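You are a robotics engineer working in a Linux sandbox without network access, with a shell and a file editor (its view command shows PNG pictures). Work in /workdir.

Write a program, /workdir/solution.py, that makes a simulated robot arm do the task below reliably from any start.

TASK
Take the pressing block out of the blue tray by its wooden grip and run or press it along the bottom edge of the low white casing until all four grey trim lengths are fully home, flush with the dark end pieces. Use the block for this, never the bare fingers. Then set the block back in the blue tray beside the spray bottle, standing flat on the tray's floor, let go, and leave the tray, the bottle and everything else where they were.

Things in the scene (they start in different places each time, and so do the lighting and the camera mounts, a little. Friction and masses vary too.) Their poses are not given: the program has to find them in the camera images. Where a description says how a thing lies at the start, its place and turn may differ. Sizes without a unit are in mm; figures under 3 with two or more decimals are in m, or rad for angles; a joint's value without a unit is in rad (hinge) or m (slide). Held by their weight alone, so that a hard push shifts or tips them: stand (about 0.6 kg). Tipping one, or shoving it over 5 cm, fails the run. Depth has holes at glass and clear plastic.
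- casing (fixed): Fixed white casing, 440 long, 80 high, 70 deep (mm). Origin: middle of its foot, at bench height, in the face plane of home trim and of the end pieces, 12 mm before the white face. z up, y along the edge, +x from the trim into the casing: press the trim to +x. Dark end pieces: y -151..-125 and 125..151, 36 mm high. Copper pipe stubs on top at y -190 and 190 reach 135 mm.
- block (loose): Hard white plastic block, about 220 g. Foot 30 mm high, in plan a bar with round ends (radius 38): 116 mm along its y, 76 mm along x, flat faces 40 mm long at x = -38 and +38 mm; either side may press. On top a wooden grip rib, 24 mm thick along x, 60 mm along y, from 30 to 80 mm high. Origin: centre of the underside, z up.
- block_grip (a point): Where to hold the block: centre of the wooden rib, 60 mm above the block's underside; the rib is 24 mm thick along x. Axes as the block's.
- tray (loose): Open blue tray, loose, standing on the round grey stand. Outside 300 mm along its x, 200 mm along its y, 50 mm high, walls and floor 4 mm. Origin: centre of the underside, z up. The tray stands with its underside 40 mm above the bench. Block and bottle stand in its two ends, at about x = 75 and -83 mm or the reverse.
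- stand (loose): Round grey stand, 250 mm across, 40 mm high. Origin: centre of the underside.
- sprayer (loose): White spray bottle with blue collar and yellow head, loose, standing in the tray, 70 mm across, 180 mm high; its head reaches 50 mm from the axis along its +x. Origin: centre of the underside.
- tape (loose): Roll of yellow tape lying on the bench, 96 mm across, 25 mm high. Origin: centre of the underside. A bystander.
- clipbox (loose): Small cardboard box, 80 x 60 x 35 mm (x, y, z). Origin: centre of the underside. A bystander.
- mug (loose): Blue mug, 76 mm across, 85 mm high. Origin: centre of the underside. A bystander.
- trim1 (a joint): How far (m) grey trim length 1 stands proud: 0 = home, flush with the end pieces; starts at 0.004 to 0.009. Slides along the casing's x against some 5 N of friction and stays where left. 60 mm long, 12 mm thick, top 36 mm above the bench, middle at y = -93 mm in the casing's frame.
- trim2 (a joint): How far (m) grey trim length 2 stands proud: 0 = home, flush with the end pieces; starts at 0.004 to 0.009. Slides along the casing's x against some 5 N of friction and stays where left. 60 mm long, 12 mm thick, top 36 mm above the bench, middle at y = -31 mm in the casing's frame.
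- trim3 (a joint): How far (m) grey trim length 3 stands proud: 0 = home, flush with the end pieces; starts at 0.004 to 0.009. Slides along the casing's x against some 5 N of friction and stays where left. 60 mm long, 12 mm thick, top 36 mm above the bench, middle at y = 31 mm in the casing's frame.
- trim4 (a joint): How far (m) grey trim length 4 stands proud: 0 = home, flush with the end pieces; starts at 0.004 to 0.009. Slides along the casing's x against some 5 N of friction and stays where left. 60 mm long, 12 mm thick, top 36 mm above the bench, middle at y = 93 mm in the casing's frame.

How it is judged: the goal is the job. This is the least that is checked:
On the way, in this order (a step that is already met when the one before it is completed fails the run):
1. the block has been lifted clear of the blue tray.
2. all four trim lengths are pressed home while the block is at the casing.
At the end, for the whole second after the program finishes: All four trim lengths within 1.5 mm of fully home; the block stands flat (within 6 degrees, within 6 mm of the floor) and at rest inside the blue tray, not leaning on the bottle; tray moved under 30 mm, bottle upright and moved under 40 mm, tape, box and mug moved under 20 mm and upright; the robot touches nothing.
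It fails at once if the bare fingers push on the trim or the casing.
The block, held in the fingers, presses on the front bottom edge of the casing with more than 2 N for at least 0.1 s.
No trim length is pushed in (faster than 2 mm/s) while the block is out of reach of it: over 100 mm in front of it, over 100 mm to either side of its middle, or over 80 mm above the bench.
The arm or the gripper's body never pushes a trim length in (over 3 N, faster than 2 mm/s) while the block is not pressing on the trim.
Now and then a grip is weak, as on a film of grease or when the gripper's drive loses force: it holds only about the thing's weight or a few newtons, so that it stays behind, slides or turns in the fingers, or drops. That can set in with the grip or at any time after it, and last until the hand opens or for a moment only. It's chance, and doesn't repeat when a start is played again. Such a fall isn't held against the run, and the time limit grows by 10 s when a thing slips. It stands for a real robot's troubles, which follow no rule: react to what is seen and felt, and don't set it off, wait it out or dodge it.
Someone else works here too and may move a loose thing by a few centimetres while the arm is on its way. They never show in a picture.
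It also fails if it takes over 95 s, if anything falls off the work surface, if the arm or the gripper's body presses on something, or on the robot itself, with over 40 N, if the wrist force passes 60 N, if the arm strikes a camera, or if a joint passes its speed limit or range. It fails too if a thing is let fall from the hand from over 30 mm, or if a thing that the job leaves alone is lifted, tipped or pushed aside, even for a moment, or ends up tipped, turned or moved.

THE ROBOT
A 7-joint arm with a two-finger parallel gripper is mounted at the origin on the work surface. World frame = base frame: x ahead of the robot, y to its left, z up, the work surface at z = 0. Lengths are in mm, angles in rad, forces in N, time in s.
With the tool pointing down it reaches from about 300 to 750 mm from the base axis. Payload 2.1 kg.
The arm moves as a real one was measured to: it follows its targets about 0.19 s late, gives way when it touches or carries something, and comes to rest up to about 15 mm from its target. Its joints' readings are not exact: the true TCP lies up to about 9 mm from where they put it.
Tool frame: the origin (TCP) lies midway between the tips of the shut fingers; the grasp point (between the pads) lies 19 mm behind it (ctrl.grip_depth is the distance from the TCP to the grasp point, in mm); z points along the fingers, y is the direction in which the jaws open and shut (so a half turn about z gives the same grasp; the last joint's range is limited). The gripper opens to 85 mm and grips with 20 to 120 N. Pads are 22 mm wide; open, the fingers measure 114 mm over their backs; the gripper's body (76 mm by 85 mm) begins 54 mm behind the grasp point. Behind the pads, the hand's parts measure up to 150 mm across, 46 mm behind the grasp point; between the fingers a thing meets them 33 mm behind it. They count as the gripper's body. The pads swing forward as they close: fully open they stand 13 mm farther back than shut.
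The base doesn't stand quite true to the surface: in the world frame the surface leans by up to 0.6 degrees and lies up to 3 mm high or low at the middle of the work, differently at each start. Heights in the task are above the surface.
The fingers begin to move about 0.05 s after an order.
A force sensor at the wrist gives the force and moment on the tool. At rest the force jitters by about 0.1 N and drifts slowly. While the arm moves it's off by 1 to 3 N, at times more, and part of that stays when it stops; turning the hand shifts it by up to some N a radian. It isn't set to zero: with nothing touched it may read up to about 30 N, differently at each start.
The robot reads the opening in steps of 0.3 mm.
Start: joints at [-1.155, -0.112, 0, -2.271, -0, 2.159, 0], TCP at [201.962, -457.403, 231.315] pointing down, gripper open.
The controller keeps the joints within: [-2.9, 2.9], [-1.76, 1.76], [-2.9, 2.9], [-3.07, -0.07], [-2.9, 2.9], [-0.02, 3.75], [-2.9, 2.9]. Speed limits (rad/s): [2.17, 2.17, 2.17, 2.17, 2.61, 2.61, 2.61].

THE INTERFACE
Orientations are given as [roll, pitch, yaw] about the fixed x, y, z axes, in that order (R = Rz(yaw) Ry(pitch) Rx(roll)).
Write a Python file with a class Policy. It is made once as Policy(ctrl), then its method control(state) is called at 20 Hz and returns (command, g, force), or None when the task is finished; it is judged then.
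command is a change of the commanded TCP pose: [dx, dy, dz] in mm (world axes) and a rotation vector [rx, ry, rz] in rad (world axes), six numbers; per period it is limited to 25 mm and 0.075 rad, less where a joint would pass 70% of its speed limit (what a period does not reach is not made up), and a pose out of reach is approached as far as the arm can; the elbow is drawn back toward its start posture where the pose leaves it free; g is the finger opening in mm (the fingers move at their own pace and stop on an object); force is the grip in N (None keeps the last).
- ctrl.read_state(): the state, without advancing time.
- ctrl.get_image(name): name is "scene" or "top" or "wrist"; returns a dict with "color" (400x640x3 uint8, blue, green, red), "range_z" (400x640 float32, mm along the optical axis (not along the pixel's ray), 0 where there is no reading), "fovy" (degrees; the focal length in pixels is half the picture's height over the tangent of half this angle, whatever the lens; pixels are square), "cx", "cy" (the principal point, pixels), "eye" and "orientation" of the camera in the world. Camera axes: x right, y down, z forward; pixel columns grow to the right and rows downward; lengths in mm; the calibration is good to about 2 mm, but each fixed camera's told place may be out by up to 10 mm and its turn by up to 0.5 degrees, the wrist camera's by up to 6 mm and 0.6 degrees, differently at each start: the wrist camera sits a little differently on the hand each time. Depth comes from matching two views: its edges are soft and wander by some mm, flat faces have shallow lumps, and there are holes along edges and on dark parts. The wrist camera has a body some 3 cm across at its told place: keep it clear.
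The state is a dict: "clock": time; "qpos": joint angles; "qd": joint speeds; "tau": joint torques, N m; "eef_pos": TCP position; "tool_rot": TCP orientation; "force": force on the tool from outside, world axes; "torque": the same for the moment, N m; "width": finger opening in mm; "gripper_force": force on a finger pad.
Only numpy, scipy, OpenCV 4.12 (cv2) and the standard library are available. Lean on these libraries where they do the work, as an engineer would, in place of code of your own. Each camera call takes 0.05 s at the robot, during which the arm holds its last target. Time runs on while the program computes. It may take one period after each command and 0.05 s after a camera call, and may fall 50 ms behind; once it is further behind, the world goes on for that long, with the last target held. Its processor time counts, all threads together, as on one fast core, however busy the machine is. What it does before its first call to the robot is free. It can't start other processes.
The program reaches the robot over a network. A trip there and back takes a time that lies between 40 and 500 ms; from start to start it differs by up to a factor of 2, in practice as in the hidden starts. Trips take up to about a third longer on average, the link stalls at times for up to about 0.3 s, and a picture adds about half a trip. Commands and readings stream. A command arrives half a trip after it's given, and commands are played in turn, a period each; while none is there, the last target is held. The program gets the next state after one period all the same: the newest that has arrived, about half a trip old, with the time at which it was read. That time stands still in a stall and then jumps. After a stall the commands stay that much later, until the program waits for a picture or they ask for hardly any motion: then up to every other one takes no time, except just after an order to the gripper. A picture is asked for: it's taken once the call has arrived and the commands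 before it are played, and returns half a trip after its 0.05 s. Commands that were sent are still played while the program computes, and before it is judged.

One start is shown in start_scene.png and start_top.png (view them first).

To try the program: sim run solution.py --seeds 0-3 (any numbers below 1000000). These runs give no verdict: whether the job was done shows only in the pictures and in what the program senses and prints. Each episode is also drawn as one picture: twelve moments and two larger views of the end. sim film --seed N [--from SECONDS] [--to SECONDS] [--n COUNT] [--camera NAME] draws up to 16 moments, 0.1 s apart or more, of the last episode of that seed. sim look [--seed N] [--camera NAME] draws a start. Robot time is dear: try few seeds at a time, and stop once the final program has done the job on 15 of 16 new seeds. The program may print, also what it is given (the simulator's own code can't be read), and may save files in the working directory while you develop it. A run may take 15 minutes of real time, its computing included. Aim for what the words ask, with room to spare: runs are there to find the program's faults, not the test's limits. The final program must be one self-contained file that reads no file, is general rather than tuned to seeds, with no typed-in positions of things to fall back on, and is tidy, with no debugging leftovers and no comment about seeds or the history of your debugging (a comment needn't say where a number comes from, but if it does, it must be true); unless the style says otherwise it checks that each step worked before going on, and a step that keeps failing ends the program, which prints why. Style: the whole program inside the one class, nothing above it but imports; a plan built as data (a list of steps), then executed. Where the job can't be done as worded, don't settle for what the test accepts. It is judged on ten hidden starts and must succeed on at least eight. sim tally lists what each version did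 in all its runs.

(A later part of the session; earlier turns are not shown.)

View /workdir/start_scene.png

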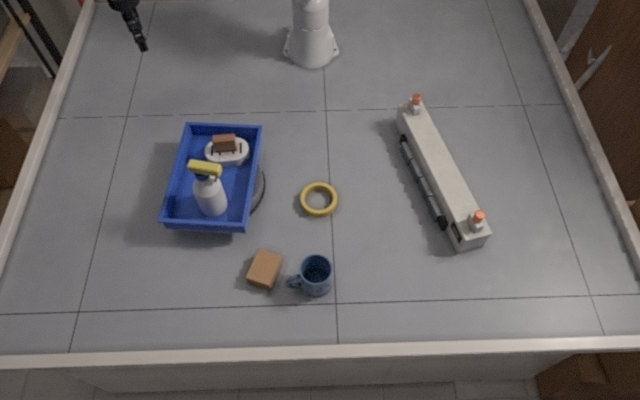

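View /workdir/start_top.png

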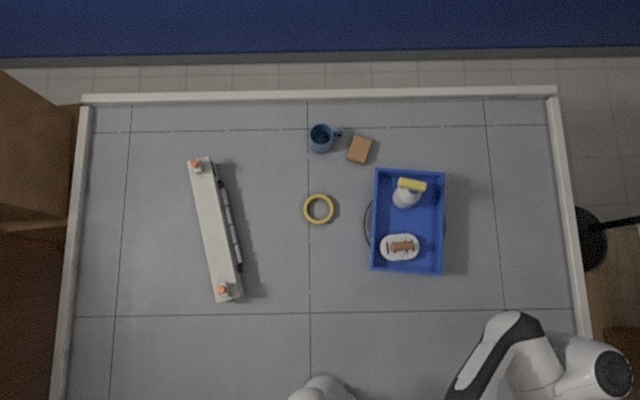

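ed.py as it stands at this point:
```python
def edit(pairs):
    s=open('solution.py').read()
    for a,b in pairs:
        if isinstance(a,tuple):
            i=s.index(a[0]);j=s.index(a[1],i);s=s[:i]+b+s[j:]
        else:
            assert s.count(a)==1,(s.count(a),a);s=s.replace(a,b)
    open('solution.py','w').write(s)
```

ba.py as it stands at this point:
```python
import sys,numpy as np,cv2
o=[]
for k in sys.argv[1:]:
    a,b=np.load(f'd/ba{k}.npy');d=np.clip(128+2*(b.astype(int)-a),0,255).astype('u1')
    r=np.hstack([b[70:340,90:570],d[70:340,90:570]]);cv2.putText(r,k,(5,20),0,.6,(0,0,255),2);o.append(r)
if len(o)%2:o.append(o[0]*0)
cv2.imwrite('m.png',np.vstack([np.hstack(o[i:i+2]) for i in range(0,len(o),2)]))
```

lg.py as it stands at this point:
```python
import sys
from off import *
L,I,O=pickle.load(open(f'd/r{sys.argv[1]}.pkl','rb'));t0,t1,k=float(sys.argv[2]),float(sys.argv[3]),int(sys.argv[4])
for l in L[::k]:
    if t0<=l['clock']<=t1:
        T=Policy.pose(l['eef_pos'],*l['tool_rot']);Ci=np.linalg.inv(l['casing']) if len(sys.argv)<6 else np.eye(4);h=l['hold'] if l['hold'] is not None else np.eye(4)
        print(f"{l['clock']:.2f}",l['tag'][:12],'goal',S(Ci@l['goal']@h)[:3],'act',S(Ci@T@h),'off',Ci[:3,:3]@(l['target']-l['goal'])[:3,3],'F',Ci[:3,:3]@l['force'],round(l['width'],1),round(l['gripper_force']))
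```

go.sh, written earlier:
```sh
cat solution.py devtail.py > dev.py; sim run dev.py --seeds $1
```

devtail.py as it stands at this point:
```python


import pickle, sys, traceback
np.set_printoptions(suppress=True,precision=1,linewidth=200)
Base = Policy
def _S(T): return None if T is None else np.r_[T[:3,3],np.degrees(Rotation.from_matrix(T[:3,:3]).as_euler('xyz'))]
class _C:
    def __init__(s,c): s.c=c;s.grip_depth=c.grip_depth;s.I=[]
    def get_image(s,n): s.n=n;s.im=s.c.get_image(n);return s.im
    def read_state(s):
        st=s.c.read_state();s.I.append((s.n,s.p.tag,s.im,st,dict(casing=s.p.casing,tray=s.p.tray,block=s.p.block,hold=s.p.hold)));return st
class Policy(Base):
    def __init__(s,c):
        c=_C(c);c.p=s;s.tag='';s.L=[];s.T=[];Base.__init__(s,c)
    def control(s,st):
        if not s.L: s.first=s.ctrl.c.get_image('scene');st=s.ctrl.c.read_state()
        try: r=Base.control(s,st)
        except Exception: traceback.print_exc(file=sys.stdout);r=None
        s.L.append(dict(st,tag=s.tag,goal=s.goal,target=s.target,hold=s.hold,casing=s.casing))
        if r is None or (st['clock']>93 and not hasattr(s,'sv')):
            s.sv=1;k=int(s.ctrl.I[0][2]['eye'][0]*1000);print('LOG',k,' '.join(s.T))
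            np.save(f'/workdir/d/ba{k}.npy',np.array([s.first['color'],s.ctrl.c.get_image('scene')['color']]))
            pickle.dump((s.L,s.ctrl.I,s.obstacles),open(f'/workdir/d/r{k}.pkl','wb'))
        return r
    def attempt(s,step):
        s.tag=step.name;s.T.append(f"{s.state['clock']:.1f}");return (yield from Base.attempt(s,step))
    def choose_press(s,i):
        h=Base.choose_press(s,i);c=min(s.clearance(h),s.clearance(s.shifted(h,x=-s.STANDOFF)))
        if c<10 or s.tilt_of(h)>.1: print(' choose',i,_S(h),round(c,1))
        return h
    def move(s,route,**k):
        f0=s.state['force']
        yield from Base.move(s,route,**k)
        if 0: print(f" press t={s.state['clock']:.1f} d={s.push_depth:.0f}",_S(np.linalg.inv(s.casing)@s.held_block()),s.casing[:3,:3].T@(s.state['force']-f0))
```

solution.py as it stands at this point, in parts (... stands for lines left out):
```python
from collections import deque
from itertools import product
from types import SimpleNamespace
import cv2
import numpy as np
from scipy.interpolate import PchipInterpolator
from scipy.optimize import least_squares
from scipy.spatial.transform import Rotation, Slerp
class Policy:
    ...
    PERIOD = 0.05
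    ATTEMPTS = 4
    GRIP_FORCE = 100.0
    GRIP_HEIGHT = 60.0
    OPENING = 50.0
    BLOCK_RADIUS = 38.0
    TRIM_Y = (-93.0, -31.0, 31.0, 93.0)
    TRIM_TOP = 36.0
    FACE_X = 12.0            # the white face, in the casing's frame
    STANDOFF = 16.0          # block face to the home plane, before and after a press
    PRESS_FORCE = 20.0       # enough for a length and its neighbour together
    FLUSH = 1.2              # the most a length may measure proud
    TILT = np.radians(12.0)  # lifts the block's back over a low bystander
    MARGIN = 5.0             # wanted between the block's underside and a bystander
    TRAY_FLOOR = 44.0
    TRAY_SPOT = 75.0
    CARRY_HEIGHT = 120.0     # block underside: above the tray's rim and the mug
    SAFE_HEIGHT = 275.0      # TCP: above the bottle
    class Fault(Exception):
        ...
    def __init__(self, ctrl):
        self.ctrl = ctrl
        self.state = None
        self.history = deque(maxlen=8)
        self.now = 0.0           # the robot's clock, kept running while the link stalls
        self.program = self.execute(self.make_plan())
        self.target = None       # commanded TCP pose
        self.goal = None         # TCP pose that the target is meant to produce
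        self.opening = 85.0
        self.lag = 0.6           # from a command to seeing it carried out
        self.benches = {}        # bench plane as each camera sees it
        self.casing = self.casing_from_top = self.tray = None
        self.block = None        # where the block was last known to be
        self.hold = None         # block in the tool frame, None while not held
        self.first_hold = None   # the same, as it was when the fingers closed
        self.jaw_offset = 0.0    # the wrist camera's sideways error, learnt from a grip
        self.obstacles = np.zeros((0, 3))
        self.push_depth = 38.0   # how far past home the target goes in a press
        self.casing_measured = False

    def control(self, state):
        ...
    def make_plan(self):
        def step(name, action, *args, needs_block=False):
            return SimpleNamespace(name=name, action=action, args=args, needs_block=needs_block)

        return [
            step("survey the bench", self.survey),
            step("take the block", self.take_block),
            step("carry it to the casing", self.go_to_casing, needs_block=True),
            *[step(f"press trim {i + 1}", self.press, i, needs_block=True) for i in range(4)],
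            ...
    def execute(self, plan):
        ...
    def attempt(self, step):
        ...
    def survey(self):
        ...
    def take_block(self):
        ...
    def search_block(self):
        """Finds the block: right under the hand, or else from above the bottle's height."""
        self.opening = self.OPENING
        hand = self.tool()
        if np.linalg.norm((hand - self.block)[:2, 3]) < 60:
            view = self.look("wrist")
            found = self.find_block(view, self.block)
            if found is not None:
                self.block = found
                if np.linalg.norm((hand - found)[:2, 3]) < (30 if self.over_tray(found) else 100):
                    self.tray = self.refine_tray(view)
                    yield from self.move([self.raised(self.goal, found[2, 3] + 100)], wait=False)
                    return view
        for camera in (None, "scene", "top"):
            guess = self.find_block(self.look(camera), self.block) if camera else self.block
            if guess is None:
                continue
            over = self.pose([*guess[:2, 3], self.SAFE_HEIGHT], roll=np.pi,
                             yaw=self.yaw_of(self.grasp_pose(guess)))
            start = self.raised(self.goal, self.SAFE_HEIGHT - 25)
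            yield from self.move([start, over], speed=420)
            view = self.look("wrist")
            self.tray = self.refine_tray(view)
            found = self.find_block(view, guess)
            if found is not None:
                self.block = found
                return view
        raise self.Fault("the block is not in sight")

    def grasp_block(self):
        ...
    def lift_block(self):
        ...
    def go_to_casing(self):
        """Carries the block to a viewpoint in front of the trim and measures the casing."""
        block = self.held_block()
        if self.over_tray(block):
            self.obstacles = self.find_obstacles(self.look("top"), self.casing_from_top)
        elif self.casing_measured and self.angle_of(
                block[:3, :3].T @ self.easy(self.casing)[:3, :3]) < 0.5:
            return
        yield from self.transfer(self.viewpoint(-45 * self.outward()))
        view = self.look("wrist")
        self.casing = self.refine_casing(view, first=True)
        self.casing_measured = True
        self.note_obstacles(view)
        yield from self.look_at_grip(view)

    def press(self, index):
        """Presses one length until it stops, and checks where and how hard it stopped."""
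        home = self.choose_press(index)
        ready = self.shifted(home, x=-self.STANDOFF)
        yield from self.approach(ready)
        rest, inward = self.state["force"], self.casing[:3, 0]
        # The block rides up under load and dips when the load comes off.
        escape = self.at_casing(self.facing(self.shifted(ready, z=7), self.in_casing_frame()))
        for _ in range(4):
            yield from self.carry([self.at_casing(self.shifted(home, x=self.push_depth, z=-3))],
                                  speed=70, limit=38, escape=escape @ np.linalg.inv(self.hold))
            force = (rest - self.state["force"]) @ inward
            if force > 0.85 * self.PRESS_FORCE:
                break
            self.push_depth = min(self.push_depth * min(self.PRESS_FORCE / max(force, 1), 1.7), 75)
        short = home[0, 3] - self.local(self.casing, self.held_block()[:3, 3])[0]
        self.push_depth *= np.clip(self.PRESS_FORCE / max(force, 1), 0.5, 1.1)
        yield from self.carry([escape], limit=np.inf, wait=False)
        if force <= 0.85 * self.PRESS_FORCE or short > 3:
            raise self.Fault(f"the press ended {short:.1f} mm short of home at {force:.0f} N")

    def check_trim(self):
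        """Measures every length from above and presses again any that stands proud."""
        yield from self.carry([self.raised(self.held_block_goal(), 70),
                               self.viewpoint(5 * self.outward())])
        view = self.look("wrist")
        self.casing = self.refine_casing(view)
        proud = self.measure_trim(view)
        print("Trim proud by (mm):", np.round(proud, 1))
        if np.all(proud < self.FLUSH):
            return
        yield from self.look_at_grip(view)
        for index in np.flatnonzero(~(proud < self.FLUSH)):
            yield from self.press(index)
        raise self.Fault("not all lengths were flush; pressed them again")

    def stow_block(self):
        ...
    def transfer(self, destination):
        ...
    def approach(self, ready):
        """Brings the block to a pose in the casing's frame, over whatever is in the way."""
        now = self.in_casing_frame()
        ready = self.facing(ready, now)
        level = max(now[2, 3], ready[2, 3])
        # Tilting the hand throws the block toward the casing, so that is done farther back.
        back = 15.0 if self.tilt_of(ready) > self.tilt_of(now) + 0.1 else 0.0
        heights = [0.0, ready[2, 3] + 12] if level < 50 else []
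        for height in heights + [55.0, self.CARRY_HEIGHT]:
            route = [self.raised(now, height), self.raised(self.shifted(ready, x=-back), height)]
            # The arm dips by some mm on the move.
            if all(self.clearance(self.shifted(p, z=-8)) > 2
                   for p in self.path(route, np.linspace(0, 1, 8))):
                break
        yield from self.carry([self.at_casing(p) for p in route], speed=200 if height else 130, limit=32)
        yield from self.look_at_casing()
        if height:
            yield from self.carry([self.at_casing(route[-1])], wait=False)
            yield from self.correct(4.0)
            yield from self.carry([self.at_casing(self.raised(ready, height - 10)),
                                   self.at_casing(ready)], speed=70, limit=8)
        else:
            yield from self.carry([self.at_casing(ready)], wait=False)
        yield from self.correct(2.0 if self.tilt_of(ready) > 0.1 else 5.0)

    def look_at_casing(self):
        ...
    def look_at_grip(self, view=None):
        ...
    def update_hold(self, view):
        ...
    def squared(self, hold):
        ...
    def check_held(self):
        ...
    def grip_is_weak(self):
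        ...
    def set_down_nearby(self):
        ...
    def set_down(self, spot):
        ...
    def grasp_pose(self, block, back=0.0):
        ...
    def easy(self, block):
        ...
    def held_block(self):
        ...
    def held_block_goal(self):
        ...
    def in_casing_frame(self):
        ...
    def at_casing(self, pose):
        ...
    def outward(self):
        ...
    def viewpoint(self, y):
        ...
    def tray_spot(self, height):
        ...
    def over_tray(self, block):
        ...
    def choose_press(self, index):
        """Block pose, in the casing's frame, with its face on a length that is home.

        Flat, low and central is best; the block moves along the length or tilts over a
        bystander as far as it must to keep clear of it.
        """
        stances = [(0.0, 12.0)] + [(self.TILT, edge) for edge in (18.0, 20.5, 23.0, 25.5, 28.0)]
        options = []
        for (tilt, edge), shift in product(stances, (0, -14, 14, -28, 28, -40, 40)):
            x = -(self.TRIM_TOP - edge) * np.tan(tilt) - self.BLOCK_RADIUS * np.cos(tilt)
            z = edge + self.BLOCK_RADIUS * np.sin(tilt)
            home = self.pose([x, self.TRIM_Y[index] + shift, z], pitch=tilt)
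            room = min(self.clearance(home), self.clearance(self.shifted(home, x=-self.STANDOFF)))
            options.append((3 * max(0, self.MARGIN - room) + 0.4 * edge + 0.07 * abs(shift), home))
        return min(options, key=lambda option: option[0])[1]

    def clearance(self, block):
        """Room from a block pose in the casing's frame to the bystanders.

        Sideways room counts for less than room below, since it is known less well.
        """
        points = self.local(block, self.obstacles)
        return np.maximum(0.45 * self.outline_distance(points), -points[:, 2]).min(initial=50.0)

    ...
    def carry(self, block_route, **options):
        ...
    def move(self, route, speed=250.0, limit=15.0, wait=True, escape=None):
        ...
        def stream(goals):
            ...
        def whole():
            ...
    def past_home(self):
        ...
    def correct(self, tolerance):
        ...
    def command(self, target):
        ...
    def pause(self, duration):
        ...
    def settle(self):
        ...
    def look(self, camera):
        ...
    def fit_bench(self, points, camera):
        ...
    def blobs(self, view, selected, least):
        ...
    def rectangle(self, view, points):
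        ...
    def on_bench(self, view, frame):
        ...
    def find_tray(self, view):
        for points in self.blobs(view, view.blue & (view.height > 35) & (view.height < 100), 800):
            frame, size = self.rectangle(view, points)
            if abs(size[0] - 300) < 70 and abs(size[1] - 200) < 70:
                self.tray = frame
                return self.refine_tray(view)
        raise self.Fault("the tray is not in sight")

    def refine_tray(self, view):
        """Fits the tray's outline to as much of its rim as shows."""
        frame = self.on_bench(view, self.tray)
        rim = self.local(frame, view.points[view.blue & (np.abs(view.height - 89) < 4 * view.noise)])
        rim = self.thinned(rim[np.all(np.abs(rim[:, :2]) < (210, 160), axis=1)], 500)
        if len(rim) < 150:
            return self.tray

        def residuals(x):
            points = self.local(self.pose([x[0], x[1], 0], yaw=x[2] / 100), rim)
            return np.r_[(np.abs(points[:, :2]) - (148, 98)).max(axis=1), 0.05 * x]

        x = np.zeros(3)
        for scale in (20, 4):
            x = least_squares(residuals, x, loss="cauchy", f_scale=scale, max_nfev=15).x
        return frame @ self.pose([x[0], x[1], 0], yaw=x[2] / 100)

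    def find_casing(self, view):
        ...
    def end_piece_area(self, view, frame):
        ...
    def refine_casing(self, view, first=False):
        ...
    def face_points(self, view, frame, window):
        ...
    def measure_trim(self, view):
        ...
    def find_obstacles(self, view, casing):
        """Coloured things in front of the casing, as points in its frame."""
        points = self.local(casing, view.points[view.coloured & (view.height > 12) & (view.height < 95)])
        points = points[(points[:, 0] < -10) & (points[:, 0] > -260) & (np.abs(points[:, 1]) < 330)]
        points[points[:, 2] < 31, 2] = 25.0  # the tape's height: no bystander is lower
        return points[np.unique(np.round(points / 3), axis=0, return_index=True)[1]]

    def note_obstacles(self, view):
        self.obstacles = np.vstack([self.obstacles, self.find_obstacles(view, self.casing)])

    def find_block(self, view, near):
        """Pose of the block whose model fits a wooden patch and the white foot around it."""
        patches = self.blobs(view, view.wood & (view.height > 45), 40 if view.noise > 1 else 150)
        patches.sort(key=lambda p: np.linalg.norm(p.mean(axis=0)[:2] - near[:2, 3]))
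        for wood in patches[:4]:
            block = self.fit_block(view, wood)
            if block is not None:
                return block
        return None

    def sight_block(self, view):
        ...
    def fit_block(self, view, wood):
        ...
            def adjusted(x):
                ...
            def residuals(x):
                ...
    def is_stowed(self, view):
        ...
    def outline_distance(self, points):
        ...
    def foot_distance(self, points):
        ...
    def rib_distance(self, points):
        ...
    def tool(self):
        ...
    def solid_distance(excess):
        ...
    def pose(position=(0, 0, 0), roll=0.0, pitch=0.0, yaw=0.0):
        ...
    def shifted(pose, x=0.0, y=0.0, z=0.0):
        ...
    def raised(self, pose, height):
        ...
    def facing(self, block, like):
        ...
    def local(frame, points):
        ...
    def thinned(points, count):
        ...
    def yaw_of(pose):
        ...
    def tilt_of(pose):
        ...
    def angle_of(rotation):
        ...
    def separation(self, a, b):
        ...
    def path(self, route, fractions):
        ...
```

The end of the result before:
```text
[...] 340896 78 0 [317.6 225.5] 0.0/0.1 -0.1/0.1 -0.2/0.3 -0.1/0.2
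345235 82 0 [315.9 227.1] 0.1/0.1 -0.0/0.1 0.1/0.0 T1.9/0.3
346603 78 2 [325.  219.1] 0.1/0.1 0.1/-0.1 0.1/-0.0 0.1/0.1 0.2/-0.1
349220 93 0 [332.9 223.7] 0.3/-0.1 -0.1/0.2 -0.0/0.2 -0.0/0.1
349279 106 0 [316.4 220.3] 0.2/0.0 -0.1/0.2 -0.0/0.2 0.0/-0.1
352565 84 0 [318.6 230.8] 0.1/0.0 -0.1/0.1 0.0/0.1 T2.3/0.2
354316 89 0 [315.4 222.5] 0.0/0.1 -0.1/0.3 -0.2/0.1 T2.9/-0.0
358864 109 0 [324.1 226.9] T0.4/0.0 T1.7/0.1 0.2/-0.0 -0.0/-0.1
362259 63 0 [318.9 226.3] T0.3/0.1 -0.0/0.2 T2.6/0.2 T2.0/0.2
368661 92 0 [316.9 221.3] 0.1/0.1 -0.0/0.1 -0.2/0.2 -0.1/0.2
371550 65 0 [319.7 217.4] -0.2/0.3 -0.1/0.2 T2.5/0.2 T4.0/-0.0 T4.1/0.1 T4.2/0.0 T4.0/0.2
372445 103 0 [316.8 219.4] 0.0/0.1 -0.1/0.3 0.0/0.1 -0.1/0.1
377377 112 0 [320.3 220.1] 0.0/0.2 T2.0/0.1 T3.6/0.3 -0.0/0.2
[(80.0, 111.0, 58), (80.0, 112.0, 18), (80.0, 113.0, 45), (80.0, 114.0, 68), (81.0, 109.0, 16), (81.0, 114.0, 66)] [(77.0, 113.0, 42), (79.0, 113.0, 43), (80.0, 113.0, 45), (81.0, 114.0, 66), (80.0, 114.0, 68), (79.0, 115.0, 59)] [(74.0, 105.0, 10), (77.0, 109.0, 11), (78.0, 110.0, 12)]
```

```bash
cd /workdir; python3 - <<'E'
from ed import edit
edit([
('''            *[step(f"press trim {i + 1}", self.press, i, needs_block=True) for i in range(4)],''',
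 '''            *[step(f"press trim {i + 1}", self.press, i, needs_block=True) for i in (3, 2, 1, 0)],'''),
('''        home = self.choose_press(index)
        ready = self.shifted(home, x=-self.STANDOFF)
''','''        home, ready = self.choose_press(index)
'''),
(('        """Block pose, in the casing\'s frame, with its face','    def clearance'),'''        """Block poses in the casing's frame: against a length that is home, and just before.

        Flat, low and central is best. To keep clear of a bystander the block moves along
        the length, tilts over it or, if its neighbour has started the length, stands closer.
        """
        stances = [(0.0, 12.0)] + [(self.TILT, edge) for edge in (18.0, 20.5, 23.0, 25.5, 28.0)]
        standoffs = (self.STANDOFF, self.STANDOFF / 2) if index == 0 else (self.STANDOFF,)
        options = []
        for (tilt, edge), shift, standoff in product(stances, (0, -14, 14, -28, 28, -40, 40), standoffs):
            x = -(self.TRIM_TOP - edge) * np.tan(tilt) - self.BLOCK_RADIUS * np.cos(tilt)
            z = edge + self.BLOCK_RADIUS * np.sin(tilt)
            home = self.pose([x, self.TRIM_Y[index] + shift, z], pitch=tilt)
            ready = self.shifted(home, x=-standoff)
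            room = min(self.clearance(home), self.clearance(ready))
            cost = 3 * max(0, self.MARGIN - room) + 0.4 * edge + 0.07 * abs(shift) - 0.6 * standoff
            options.append((cost, room, home, ready))
        _, room, home, ready = min(options, key=lambda option: option[0])
        if room < -1:
            raise self.Fault("a bystander leaves no room for the block")
        return home, ready

'''),
('self.raised(self.held_block_goal(), 70)','self.raised(self.held_block_goal(), 90)'),
('''        if np.all(proud < self.FLUSH):
            return
        yield from self.look_at_grip(view)
''','''        yield from self.look_at_grip(view)
        if np.all(proud < self.FLUSH):
            return
'''),
('self.SAFE_HEIGHT - 25','self.SAFE_HEIGHT - 15'),
('''            yield from self.carry([self.at_casing(route[-1])], wait=False)
''','''            yield from self.carry([self.at_casing(route[-1])], wait=False)
'''),
('''        self.casing_measured = False
''',''),
('''        self.block = None        # where''','''        self.casing_measured = False
        self.block = None        # where'''),
('''        self.obstacles = np.zeros((0, 3))
        self.push_depth = 38.0   #''','''        self.obstacles = np.zeros((0, 3))  # bystanders, as points in the casing's frame
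        self.push_depth = 38.0   #'''),
('''        self.note_obstacles(view)
''','''        self.obstacles = np.vstack([self.obstacles, self.find_obstacles(view, self.casing)])
'''),
(('    def note_obstacles','    def find_block'),''),
('''                self.tray = frame
                return self.refine_tray(view)''','''                return self.refine_tray(view, frame)'''),
('''    def refine_tray(self, view):''','''    def refine_tray(self, view, guess):'''),
('frame = self.on_bench(view, self.tray)','frame = self.on_bench(view, guess)'),
('''        if len(rim) < 150:
            return self.tray''','''        if len(rim) < 150:
            return guess'''),
])
s=open('solution.py').read().replace('self.refine_tray(view)','self.refine_tray(view, self.tray)');open('solution.py','w').write(s)
s=open('devtail.py').read()
s=s.replace("h=Base.choose_press(s,i);c=min(s.clearance(h),s.clearance(s.shifted(h,x=-s.STANDOFF)))","h,r=Base.choose_press(s,i);c=min(s.clearance(h),s.clearance(r))").replace("round(c,1))\n        return h","round(c,1),round(h[0,3]-r[0,3]))\n        return h,r")
open('devtail.py','w').write(s)
E
sed -n 45,400p solution.py; sh go.sh 44,64,67 | tee out.txt | grep -v drawn; python3 ba.py $(grep LOG out.txt | awk '{print $2}')
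```

View /workdir/m.png

```text
    def __init__(self, ctrl):
        self.ctrl = ctrl
        self.state = None
        self.history = deque(maxlen=8)
        self.now = 0.0           # the robot's clock, kept running while the link stalls
        self.program = self.execute(self.make_plan())
        self.target = None       # commanded TCP pose
        self.goal = None         # TCP pose that the target is meant to produce
        self.opening = 85.0
        self.lag = 0.6           # from a command to seeing it carried out
        self.benches = {}        # bench plane as each camera sees it
        self.casing = self.casing_from_top = self.tray = None
        self.casing_measured = False
        self.block = None        # where the block was last known to be
        self.hold = None         # block in the tool frame, None while not held
        self.first_hold = None   # the same, as it was when the fingers closed
        self.jaw_offset = 0.0    # the wrist camera's sideways error, learnt from a grip
        self.obstacles = np.zeros((0, 3))  # bystanders, as points in the casing's frame
        self.push_depth = 38.0   # how far past home the target goes in a press

    def control(self, state):
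        self.state = state
        self.history.append(state)
        self.now = max(self.now + self.PERIOD, state["clock"])
        if self.target is None:
            self.target = self.goal = self.tool()
        command = next(self.program, None)
        return None if command is None else (command, self.opening, self.GRIP_FORCE)

    # ------------------------------------------------------------------ plan

    def make_plan(self):
        def step(name, action, *args, needs_block=False):
            return SimpleNamespace(name=name, action=action, args=args, needs_block=needs_block)

        return [
            step("survey the bench", self.survey),
            step("take the block", self.take_block),
            step("carry it to the casing", self.go_to_casing, needs_block=True),
            *[step(f"press trim {i + 1}", self.press, i, needs_block=True) for i in (3, 2, 1, 0)],
            step("check the trim", self.check_trim, needs_block=True),
            step("put the block back", self.stow_block),
        ]

    def execute(self, plan):
        for step in plan:
            if not (yield from self.attempt(step)):
                if self.hold is not None and step is not plan[-1]:
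                    yield from self.attempt(plan[-1])
                print(f"Stopped: could not {step.name}.")
                return
        print("Done: the trim is home and the block is back in the tray.")

    def attempt(self, step):
        """Runs a step until it works, taking the block up again if it was lost."""
        for _ in range(self.ATTEMPTS):
            try:
                if step.needs_block and self.hold is None:
                    yield from self.take_block()
                    if step.action != self.go_to_casing:
                        yield from self.go_to_casing()
                yield from step.action(*step.args)
                return True
            except self.Fault as fault:
                print(f"{self.state['clock']:.1f} s, {step.name}: {fault}")
                yield from self.settle()
        return False

    # ----------------------------------------------------------------- steps

    def survey(self):
        view = self.look("top")
        self.tray = self.find_tray(view)
        self.casing = self.casing_from_top = self.find_casing(view)
        self.block = self.find_block(view, self.tray)
        if self.block is None:
            raise self.Fault("the block is not in sight")
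        if self.local(self.tray, self.block[:3, 3])[0] < 0:
            self.tray = self.tray @ self.pose(yaw=np.pi)
        yield np.zeros(6)

    def take_block(self):
        if self.hold is not None:
            yield from self.set_down_nearby()
        yield from self.search_block()
        yield from self.grasp_block()

    def search_block(self):
        """Finds the block: right under the hand, or else from above the bottle's height."""
        self.opening = self.OPENING
        hand = self.tool()
        if np.linalg.norm((hand - self.block)[:2, 3]) < 60:
            view = self.look("wrist")
            found = self.find_block(view, self.block)
            if found is not None:
                self.block = found
                if np.linalg.norm((hand - found)[:2, 3]) < (30 if self.over_tray(found) else 100):
                    self.tray = self.refine_tray(view, self.tray)
                    yield from self.move([self.raised(self.goal, found[2, 3] + 100)], wait=False)
                    return view
        for camera in (None, "scene", "top"):
            guess = self.find_block(self.look(camera), self.block) if camera else self.block
            if guess is None:
                continue
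            over = self.pose([*guess[:2, 3], self.SAFE_HEIGHT], roll=np.pi,
                             yaw=self.yaw_of(self.grasp_pose(guess)))
            start = self.raised(self.goal, self.SAFE_HEIGHT - 15)
            yield from self.move([start, over], speed=420)
            view = self.look("wrist")
            self.tray = self.refine_tray(view, self.tray)
            found = self.find_block(view, guess)
            if found is not None:
                self.block = found
                return view
        raise self.Fault("the block is not in sight")

    def grasp_block(self):
        """Closes in on the rib, grips it, lifts it and checks that it came along."""
        for back in (60.0, 0.0):
            for _ in range(3):
                if self.tilt_of(self.block) > np.radians(35):
                    raise self.Fault("the block has fallen over")
                yield from self.move([self.grasp_pose(self.block, back)],
                                     speed=200 if back else 90, limit=9)
                yield from self.correct(3.0)
                self.block, last = self.sight_block(self.look("wrist")), self.block
                if np.linalg.norm((self.block - last)[:3, 3]) < (12 if back else 5):
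                    break
                yield from self.move([self.shifted(self.goal, z=60.0 - back)])
            else:
                raise self.Fault("the block does not stay in one place")
        self.opening = 0.0
        yield from self.pause(self.lag + 0.2)
        if not 19 < self.state["width"] < 29:
            self.opening = self.OPENING
            yield from self.pause(self.lag)
            raise self.Fault("the fingers did not close on the rib")
        self.block = self.sight_block(self.look("wrist"))
        self.hold = self.first_hold = self.squared(np.linalg.inv(self.tool()) @ self.block)
        self.jaw_offset = np.clip(self.hold[1, 3], -5, 5)
        yield from self.lift_block()

    def lift_block(self):
        block = self.held_block_goal()
        if self.local(self.casing, block[:3, 3])[0] > -self.BLOCK_RADIUS - self.STANDOFF:
            block = self.shifted(block, *(-6 * self.casing[:3, 0]))
        height = self.CARRY_HEIGHT + 8 if self.over_tray(block) else block[2, 3] + 60
        yield from self.carry([self.raised(block, height)])
        yield from self.look_at_grip()

    def go_to_casing(self):
        """Carries the block to a viewpoint in front of the trim and measures the casing."""
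        block = self.held_block()
        if self.over_tray(block):
            self.obstacles = self.find_obstacles(self.look("top"), self.casing_from_top)
        elif self.casing_measured and self.angle_of(
                block[:3, :3].T @ self.easy(self.casing)[:3, :3]) < 0.5:
            return
        yield from self.transfer(self.viewpoint(-45 * self.outward()))
        view = self.look("wrist")
        self.casing = self.refine_casing(view, first=True)
        self.casing_measured = True
        self.obstacles = np.vstack([self.obstacles, self.find_obstacles(view, self.casing)])
        yield from self.look_at_grip(view)

    def press(self, index):
        """Presses one length until it stops, and checks where and how hard it stopped."""
        home, ready = self.choose_press(index)
        yield from self.approach(ready)
        rest, inward = self.state["force"], self.casing[:3, 0]
        # The block rides up under load and dips when the load comes off.
        escape = self.at_casing(self.facing(self.shifted(ready, z=7), self.in_casing_frame()))
        for _ in range(4):
            yield from self.carry([self.at_casing(self.shifted(home, x=self.push_depth, z=-3))],
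                                  speed=70, limit=38, escape=escape @ np.linalg.inv(self.hold))
            force = (rest - self.state["force"]) @ inward
            if force > 0.85 * self.PRESS_FORCE:
                break
            self.push_depth = min(self.push_depth * min(self.PRESS_FORCE / max(force, 1), 1.7), 75)
        short = home[0, 3] - self.local(self.casing, self.held_block()[:3, 3])[0]
        self.push_depth *= np.clip(self.PRESS_FORCE / max(force, 1), 0.5, 1.1)
        yield from self.carry([escape], limit=np.inf, wait=False)
        if force <= 0.85 * self.PRESS_FORCE or short > 3:
            raise self.Fault(f"the press ended {short:.1f} mm short of home at {force:.0f} N")

    def check_trim(self):
        """Measures every length from above and presses again any that stands proud."""
        yield from self.carry([self.raised(self.held_block_goal(), 90),
                               self.viewpoint(5 * self.outward())])
        view = self.look("wrist")
        self.casing = self.refine_casing(view)
        proud = self.measure_trim(view)
        print("Trim proud by (mm):", np.round(proud, 1))
        yield from self.look_at_grip(view)
        if np.all(proud < self.FLUSH):
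            return
        for index in np.flatnonzero(~(proud < self.FLUSH)):
            yield from self.press(index)
        raise self.Fault("not all lengths were flush; pressed them again")

    def stow_block(self):
        """Stands the block in the tray's free end, lets go and checks how it stands."""
        if self.hold is None:
            view = yield from self.search_block()
            if self.is_stowed(view):
                return
            yield from self.grasp_block()
        yield from self.transfer(self.tray_spot(self.CARRY_HEIGHT))
        view = self.look("wrist")
        self.tray = self.refine_tray(view, self.tray)
        self.update_hold(view)
        yield from self.set_down(self.tray_spot(self.TRAY_FLOOR))
        view = self.look("wrist")
        self.tray = self.refine_tray(view, self.tray)
        self.block = self.sight_block(view)
        if not self.is_stowed(view):
            raise self.Fault("the block does not stand flat and free in the tray")

    # ------------------------------------------------------ handling the block

    def transfer(self, destination):
        """Carries the block high up, crossing the tray's rim sideways, clear of the bottle."""
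        start, end = self.raised(self.held_block_goal(), self.CARRY_HEIGHT), self.easy(destination)
        middle = self.path([start, end], [0.5])[0]
        if self.over_tray(start) != self.over_tray(end):
            inside, outside = (start, end) if self.over_tray(start) else (end, start)
            along = self.local(self.tray, inside[:3, 3])[0]
            side = np.sign(self.local(self.tray, outside[:3, 3])[1])
            middle[:2, 3] = (self.tray @ (along, 140 * side, 0, 1))[:2]
        yield from self.carry([start, middle, end], speed=380)

    def approach(self, ready):
        """Brings the block to a pose in the casing's frame, over whatever is in the way."""
        now = self.in_casing_frame()
        ready = self.facing(ready, now)
        level = max(now[2, 3], ready[2, 3])
        # Tilting the hand throws the block toward the casing, so that is done farther back.
        back = 15.0 if self.tilt_of(ready) > self.tilt_of(now) + 0.1 else 0.0
        heights = [0.0, ready[2, 3] + 12] if level < 50 else []
        for height in heights + [55.0, self.CARRY_HEIGHT]:
            route = [self.raised(now, height), self.raised(self.shifted(ready, x=-back), height)]
            # The arm dips by some mm on the move.
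            if all(self.clearance(self.shifted(p, z=-8)) > 2
                   for p in self.path(route, np.linspace(0, 1, 8))):
                break
        yield from self.carry([self.at_casing(p) for p in route], speed=200 if height else 130, limit=32)
        yield from self.look_at_casing()
        if height:
            yield from self.carry([self.at_casing(route[-1])], wait=False)
            yield from self.correct(4.0)
            yield from self.carry([self.at_casing(self.raised(ready, height - 10)),
                                   self.at_casing(ready)], speed=70, limit=8)
        else:
            yield from self.carry([self.at_casing(ready)], wait=False)
        yield from self.correct(2.0 if self.tilt_of(ready) > 0.1 else 5.0)

    def look_at_casing(self):
        view = self.look("wrist")
        self.casing = self.refine_casing(view)
        yield from self.look_at_grip(view)

    def look_at_grip(self, view=None):
        """Sets the block down and raises a fault if the grip is weak or has slipped."""
        self.update_hold(view or self.look("wrist"))
        change = np.linalg.inv(self.first_hold) @ self.hold
        slipped = np.linalg.norm(change[:3, 3]) > 5 or self.tilt_of(change) > np.radians(5)
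        if slipped or self.grip_is_weak():
            yield from self.set_down_nearby()
            raise self.Fault("the block slipped in the fingers" if slipped else "the grip is weak")

    def update_hold(self, view):
        self.check_held()
        expected = self.held_block()
        found = self.find_block(view, expected)
        if found is not None and np.linalg.norm((found - expected)[:3, 3]) < 60:
            self.hold = self.squared(np.linalg.inv(self.tool()) @ found)

    def squared(self, hold):
        """The hold with the rib parallel to the pads, which is truer than its picture."""
        return hold @ self.pose(yaw=np.arctan2(hold[1, 1], hold[1, 0]))

    def check_held(self):
        if self.hold is not None and self.state["width"] < 15:
            self.block, self.hold = self.held_block(), None
            raise self.Fault("the block is out of the fingers")

    def grip_is_weak(self):
        return self.state["gripper_force"] < 0.7 * self.GRIP_FORCE or self.state["width"] > 28

    def set_down_nearby(self):
        """Stands the block on the nearest free place, so that it can be gripped anew."""
        block = self.held_block()
        if self.over_tray(block):
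            spot = self.tray_spot(self.TRAY_FLOOR)
        else:
            now = np.linalg.inv(self.casing) @ block
            nearest = -self.BLOCK_RADIUS - self.STANDOFF - 4
            spots = [self.pose([min(now[0, 3], nearest) + dx, now[1, 3] + dy, 0])
                     for dx in np.arange(-60, 61, 20.0) for dy in np.arange(-175, 176, 25.0)]
            spot = self.at_casing(min(
                (p for p in spots if p[0, 3] <= nearest),
                key=lambda p: np.linalg.norm((p - now)[:2, 3])
                + 100 * max(0, self.MARGIN - self.clearance(p))))
        if np.linalg.norm((spot - block)[:2, 3]) > 15:
            height = max(block[2, 3], spot[2, 3] + 50)
            yield from self.carry([self.raised(block, height), self.raised(spot, height)], wait=False)
        yield from self.set_down(spot)

    def set_down(self, spot):
        """Lowers the block until it bears on the surface, lets go and draws back."""
        above = self.shifted(spot, z=min(15, max(0, (self.held_block() - spot)[2, 3])))
        over = self.raised(above, self.held_block_goal()[2, 3] - 10)
        yield from self.carry([over, above], speed=150, limit=9)
        self.update_hold(self.look("wrist"))
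        yield from self.carry([above], wait=False)
        yield from self.correct(4.0)
        rest = self.state["force"][2]
        for depth in (8.0, 14.0, 20.0):
            yield from self.carry([self.shifted(spot, z=-depth)], speed=50, limit=25)
            gap = (self.held_block() - spot)[2, 3]
            if self.state["force"][2] - rest > 3 or gap < -1:
                break
        if gap > 12:
            yield from self.carry([self.shifted(spot, z=60)], limit=np.inf)
            raise self.Fault("the block met something above its place")
        yield from self.move([self.shifted(self.goal, z=max(0, depth + gap - 5))], limit=np.inf)
        self.block, self.hold = self.held_block(), None
        self.opening = self.OPENING
        yield from self.pause(0.5)
        yield from self.move([self.goal @ self.pose([0, 0, -85])], limit=np.inf)

    # ---------------------------------------------------------------- places

    def grasp_pose(self, block, back=0.0):
        """TCP pose for the rib; of the two that fit, the one kinder to the last joint."""
        tool = block @ self.pose([0, 0, self.GRIP_HEIGHT - self.ctrl.grip_depth + back],
                                 roll=np.pi, yaw=np.pi / 2)
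        easy_yaw = np.arctan2(block[1, 3], block[0, 3]) - 0.6
        if np.cos(self.yaw_of(tool) - easy_yaw) < 0:
            tool = tool @ self.pose(yaw=np.pi)
        return tool @ self.pose([0, -self.jaw_offset, 0])

    def easy(self, block):
        """The block pose or its half turn, whichever suits the last joint."""
        return self.facing(block, self.grasp_pose(block) @ self.hold)

    def held_block(self):
        return self.tool() @ self.hold

    def held_block_goal(self):
        return self.goal @ self.hold

    def in_casing_frame(self):
        return np.linalg.inv(self.casing) @ self.held_block_goal()

    def at_casing(self, pose):
seed 44: ran (62.68 s, 0.28 s of it while the program computed)
  peaks (forces smoothed over 0.04 s; joint_speed as a share of its limit): {'wrist_N': 20.03, 'joint_speed': 0.54}
  printed:
     choose 3 [-41.   93.   25.9   0.   12.    0. ] 5.5 16
     choose 2 [-41.   31.   25.9   0.   12.    0. ] 5.5 16
     choose 1 [-38. -31.  12.   0.   0.   0.] 8.5 16
     choose 0 [-41.  -53.   25.9   0.   12.    0. ] 4.5 8
    Trim proud by (mm): [ 0.   0.  -0.3 -0.2]
    Done: the trim is home and the block is back in the tray.
    LOG 362259 0.2 0.5 10.3 14.0 22.9 30.8 39.0 49.2 51.3
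seed 64: ran (70.42 s, 0.37 s of it while the program computed)
  peaks (forces smoothed over 0.04 s; joint_speed as a share of its limit): {'wrist_N': 20.84, 'joint_speed': 0.56}
  printed:
    17.1 s, take the block: the grip is weak
     choose 3 [-38. 107.  12.   0.   0.   0.] 5.2 16
     choose 2 [-38.9  31.   35.9   0.   12.    0. ] 6.2 16
     choose 1 [-38.9 -31.   35.9   0.   12.    0. ] 6.2 16
    Trim proud by (mm): [ 0.3 -0.3 -0.1 -0. ]
    Done: the trim is home and the block is back in the tray.
    LOG 377377 0.2 0.5 24.5 27.2 34.4 42.0 49.9 58.2 60.4
seed 67: ran (49.48 s)
  peaks (forces smoothed over 0.04 s; joint_speed as a share of its limit): {'wrist_N': 22.17, 'joint_speed': 0.49}
  printed:
     choose 3 [-41.   93.   25.9   0.   12.    0. ] 6.3 16
     choose 2 [-38.  17.  12.   0.   0.   0.] 6.2 16
    Trim proud by (mm): [-0.1 -0.3 -0.3  0.1]
    Done: the trim is home and the block is back in the tray.
    LOG 367041 0.2 0.5 10.3 13.1 20.9 27.7 32.6 37.1 39.0
3 run
```

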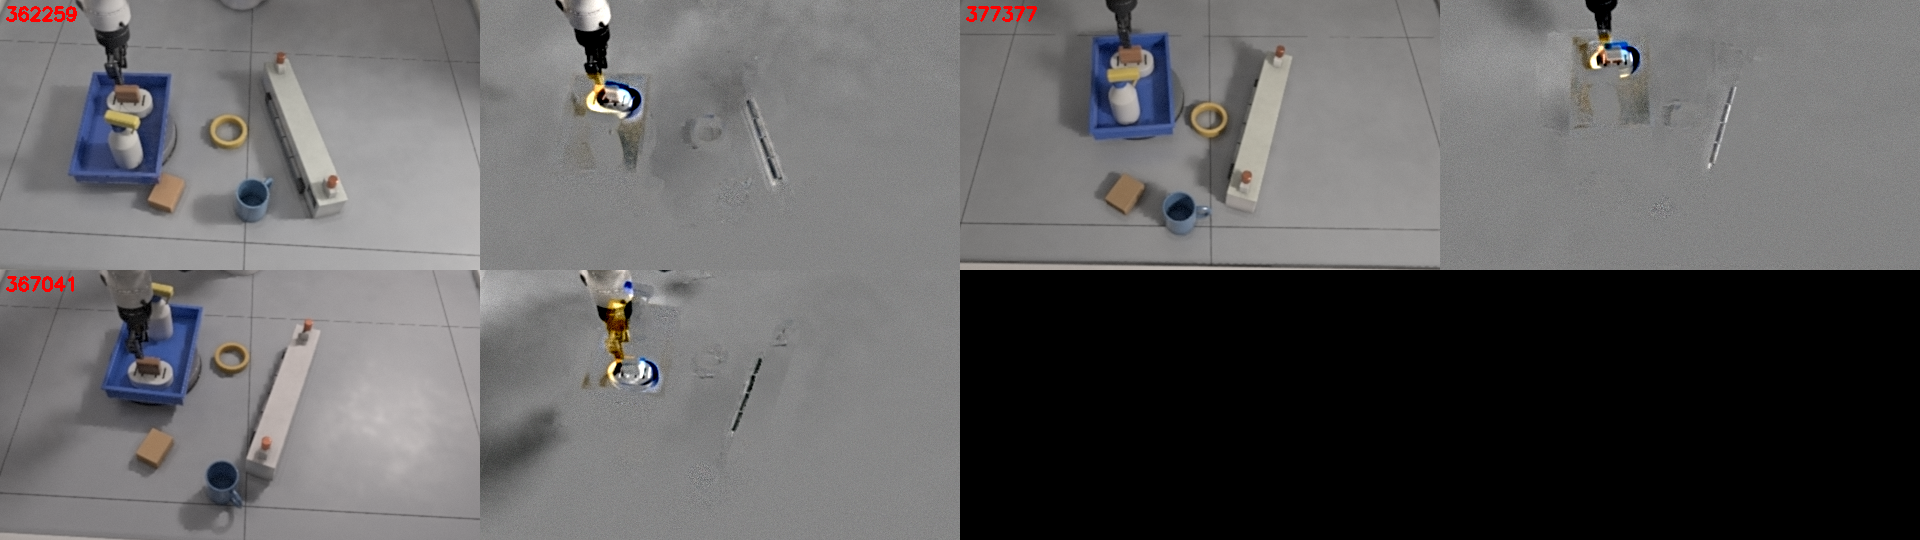

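```bash
cd /workdir; python3 lg.py 377377 8.5 17.5 8 w | awk '{print $1,$(NF-1),$NF}' | tr '\n' ';'; echo; python3 - <<'E'
from ed import edit
edit([('''        yield from self.pause(self.lag + 0.2)
''','''        yield from self.pause(0.2)
        yield from self.settle()
'''),
('''    def look_at_casing(self):
        view = self.look("wrist")
        self.casing = self.refine_casing(view)
        yield from self.look_at_grip(view)

''',''),
('''        yield from self.look_at_casing()
''','''        view = self.look("wrist")
        self.casing = self.refine_casing(view)
        yield from self.look_at_grip(view)
'''),
('def look_at_grip(self, view=None):','def look_at_grip(self, view):'),
('view or self.look("wrist")','view'),
('yield from self.look_at_grip()','yield from self.look_at_grip(self.look("wrist"))'),
])
s=open('solution.py').read().replace('look_at_grip','check_grip');open('solution.py','w').write(s)
E
sim run solution.py --seeds 2000-2007 | tee f1.txt
```

```text
8.89 25.4 1;9.53 23.8 24;9.93 23.8 24;10.32 23.8 24;10.72 23.8 24;11.36 23.8 24;11.76 23.8 24;12.16 23.8 24;12.56 23.8 24;13.20 23.8 24;13.60 23.8 24;14.00 23.8 24;14.40 23.8 24;14.79 23.8 24;15.18 23.8 24;15.60 39.6 0;16.00 50.0 0;16.39 50.0 0;16.79 50.0 0;17.19 50.0 0;
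seed 2000: ran (46.58 s, 0.07 s of it while the program computed)
  peaks (forces smoothed over 0.04 s; joint_speed as a share of its limit): {'wrist_N': 20.15, 'joint_speed': 0.47}
  printed:
    Trim proud by (mm): [-0.  -0.2 -0.3 -0.5]
    Done: the trim is home and the block is back in the tray.
seed 2001: ran (56.9 s, 0.12 s of it while the program computed)
  peaks (forces smoothed over 0.04 s; joint_speed as a share of its limit): {'wrist_N': 20.99, 'joint_speed': 0.49}
  printed:
    Trim proud by (mm): [ 0.2 -0.2 -0.2 -0.3]
    Done: the trim is home and the block is back in the tray.
seed 2002: ran (55.33 s, 0.17 s of it while the program computed)
  peaks (forces smoothed over 0.04 s; joint_speed as a share of its limit): {'wrist_N': 19.71, 'joint_speed': 0.62}
  printed:
    9.2 s, take the block: the block is out of the fingers
    Trim proud by (mm): [0.3 0.3 0.5 0. ]
    Done: the trim is home and the block is back in the tray.
seed 2003: ran (50.23 s, 0.12 s of it while the program computed)
  peaks (forces smoothed over 0.04 s; joint_speed as a share of its limit): {'wrist_N': 21.07, 'joint_speed': 0.57}
  printed:
    Trim proud by (mm): [0.3 0.3 0.1 0. ]
    Done: the trim is home and the block is back in the tray.
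seed 2004: ran (49.78 s, 0.22 s of it while the program computed)
  peaks (forces smoothed over 0.04 s; joint_speed as a share of its limit): {'wrist_N': 21.26, 'joint_speed': 0.38}
  printed:
    Trim proud by (mm): [-0.1 -0.1  0.1 -0.1]
    Done: the trim is home and the block is back in the tray.
seed 2005: ran (50.29 s, 0.06 s of it while the program computed)
  peaks (forces smoothed over 0.04 s; joint_speed as a share of its limit): {'wrist_N': 20.43, 'joint_speed': 0.4}
  printed:
    Trim proud by (mm): [ 0.1  0.  -0.   0.2]
    Done: the trim is home and the block is back in the tray.
seed 2006: ran (50.48 s, 0.16 s of it while the program computed)
  peaks (forces smoothed over 0.04 s; joint_speed as a share of its limit): {'wrist_N': 20.5, 'joint_speed': 0.59}
  printed:
    Trim proud by (mm): [ 0.1 -0.  -0.1 -0.1]
    Done: the trim is home and the block is back in the tray.
seed 2007: ran (51.79 s)
  peaks (forces smoothed over 0.04 s; joint_speed as a share of its limit): {'wrist_N': 20.28, 'joint_speed': 0.62}
  printed:
    Trim proud by (mm): [-0.2  0.2 -0.1  0.1]
    Done: the trim is home and the block is back in the tray.
seed 2000 drawn, picture: /workdir/pics/film_40_2000.png
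seed 2001 drawn, picture: /workdir/pics/film_40_2001.png
seed 2002 drawn, picture: /workdir/pics/film_40_2002.png
seed 2003 drawn, picture: /workdir/pics/film_40_2003.png
seed 2004 drawn, picture: /workdir/pics/film_40_2004.png
seed 2005 drawn, picture: /workdir/pics/film_40_2005.png
seed 2006 drawn, picture: /workdir/pics/film_40_2006.png
seed 2007 drawn, picture: /workdir/pics/film_40_2007.png
8 run
```

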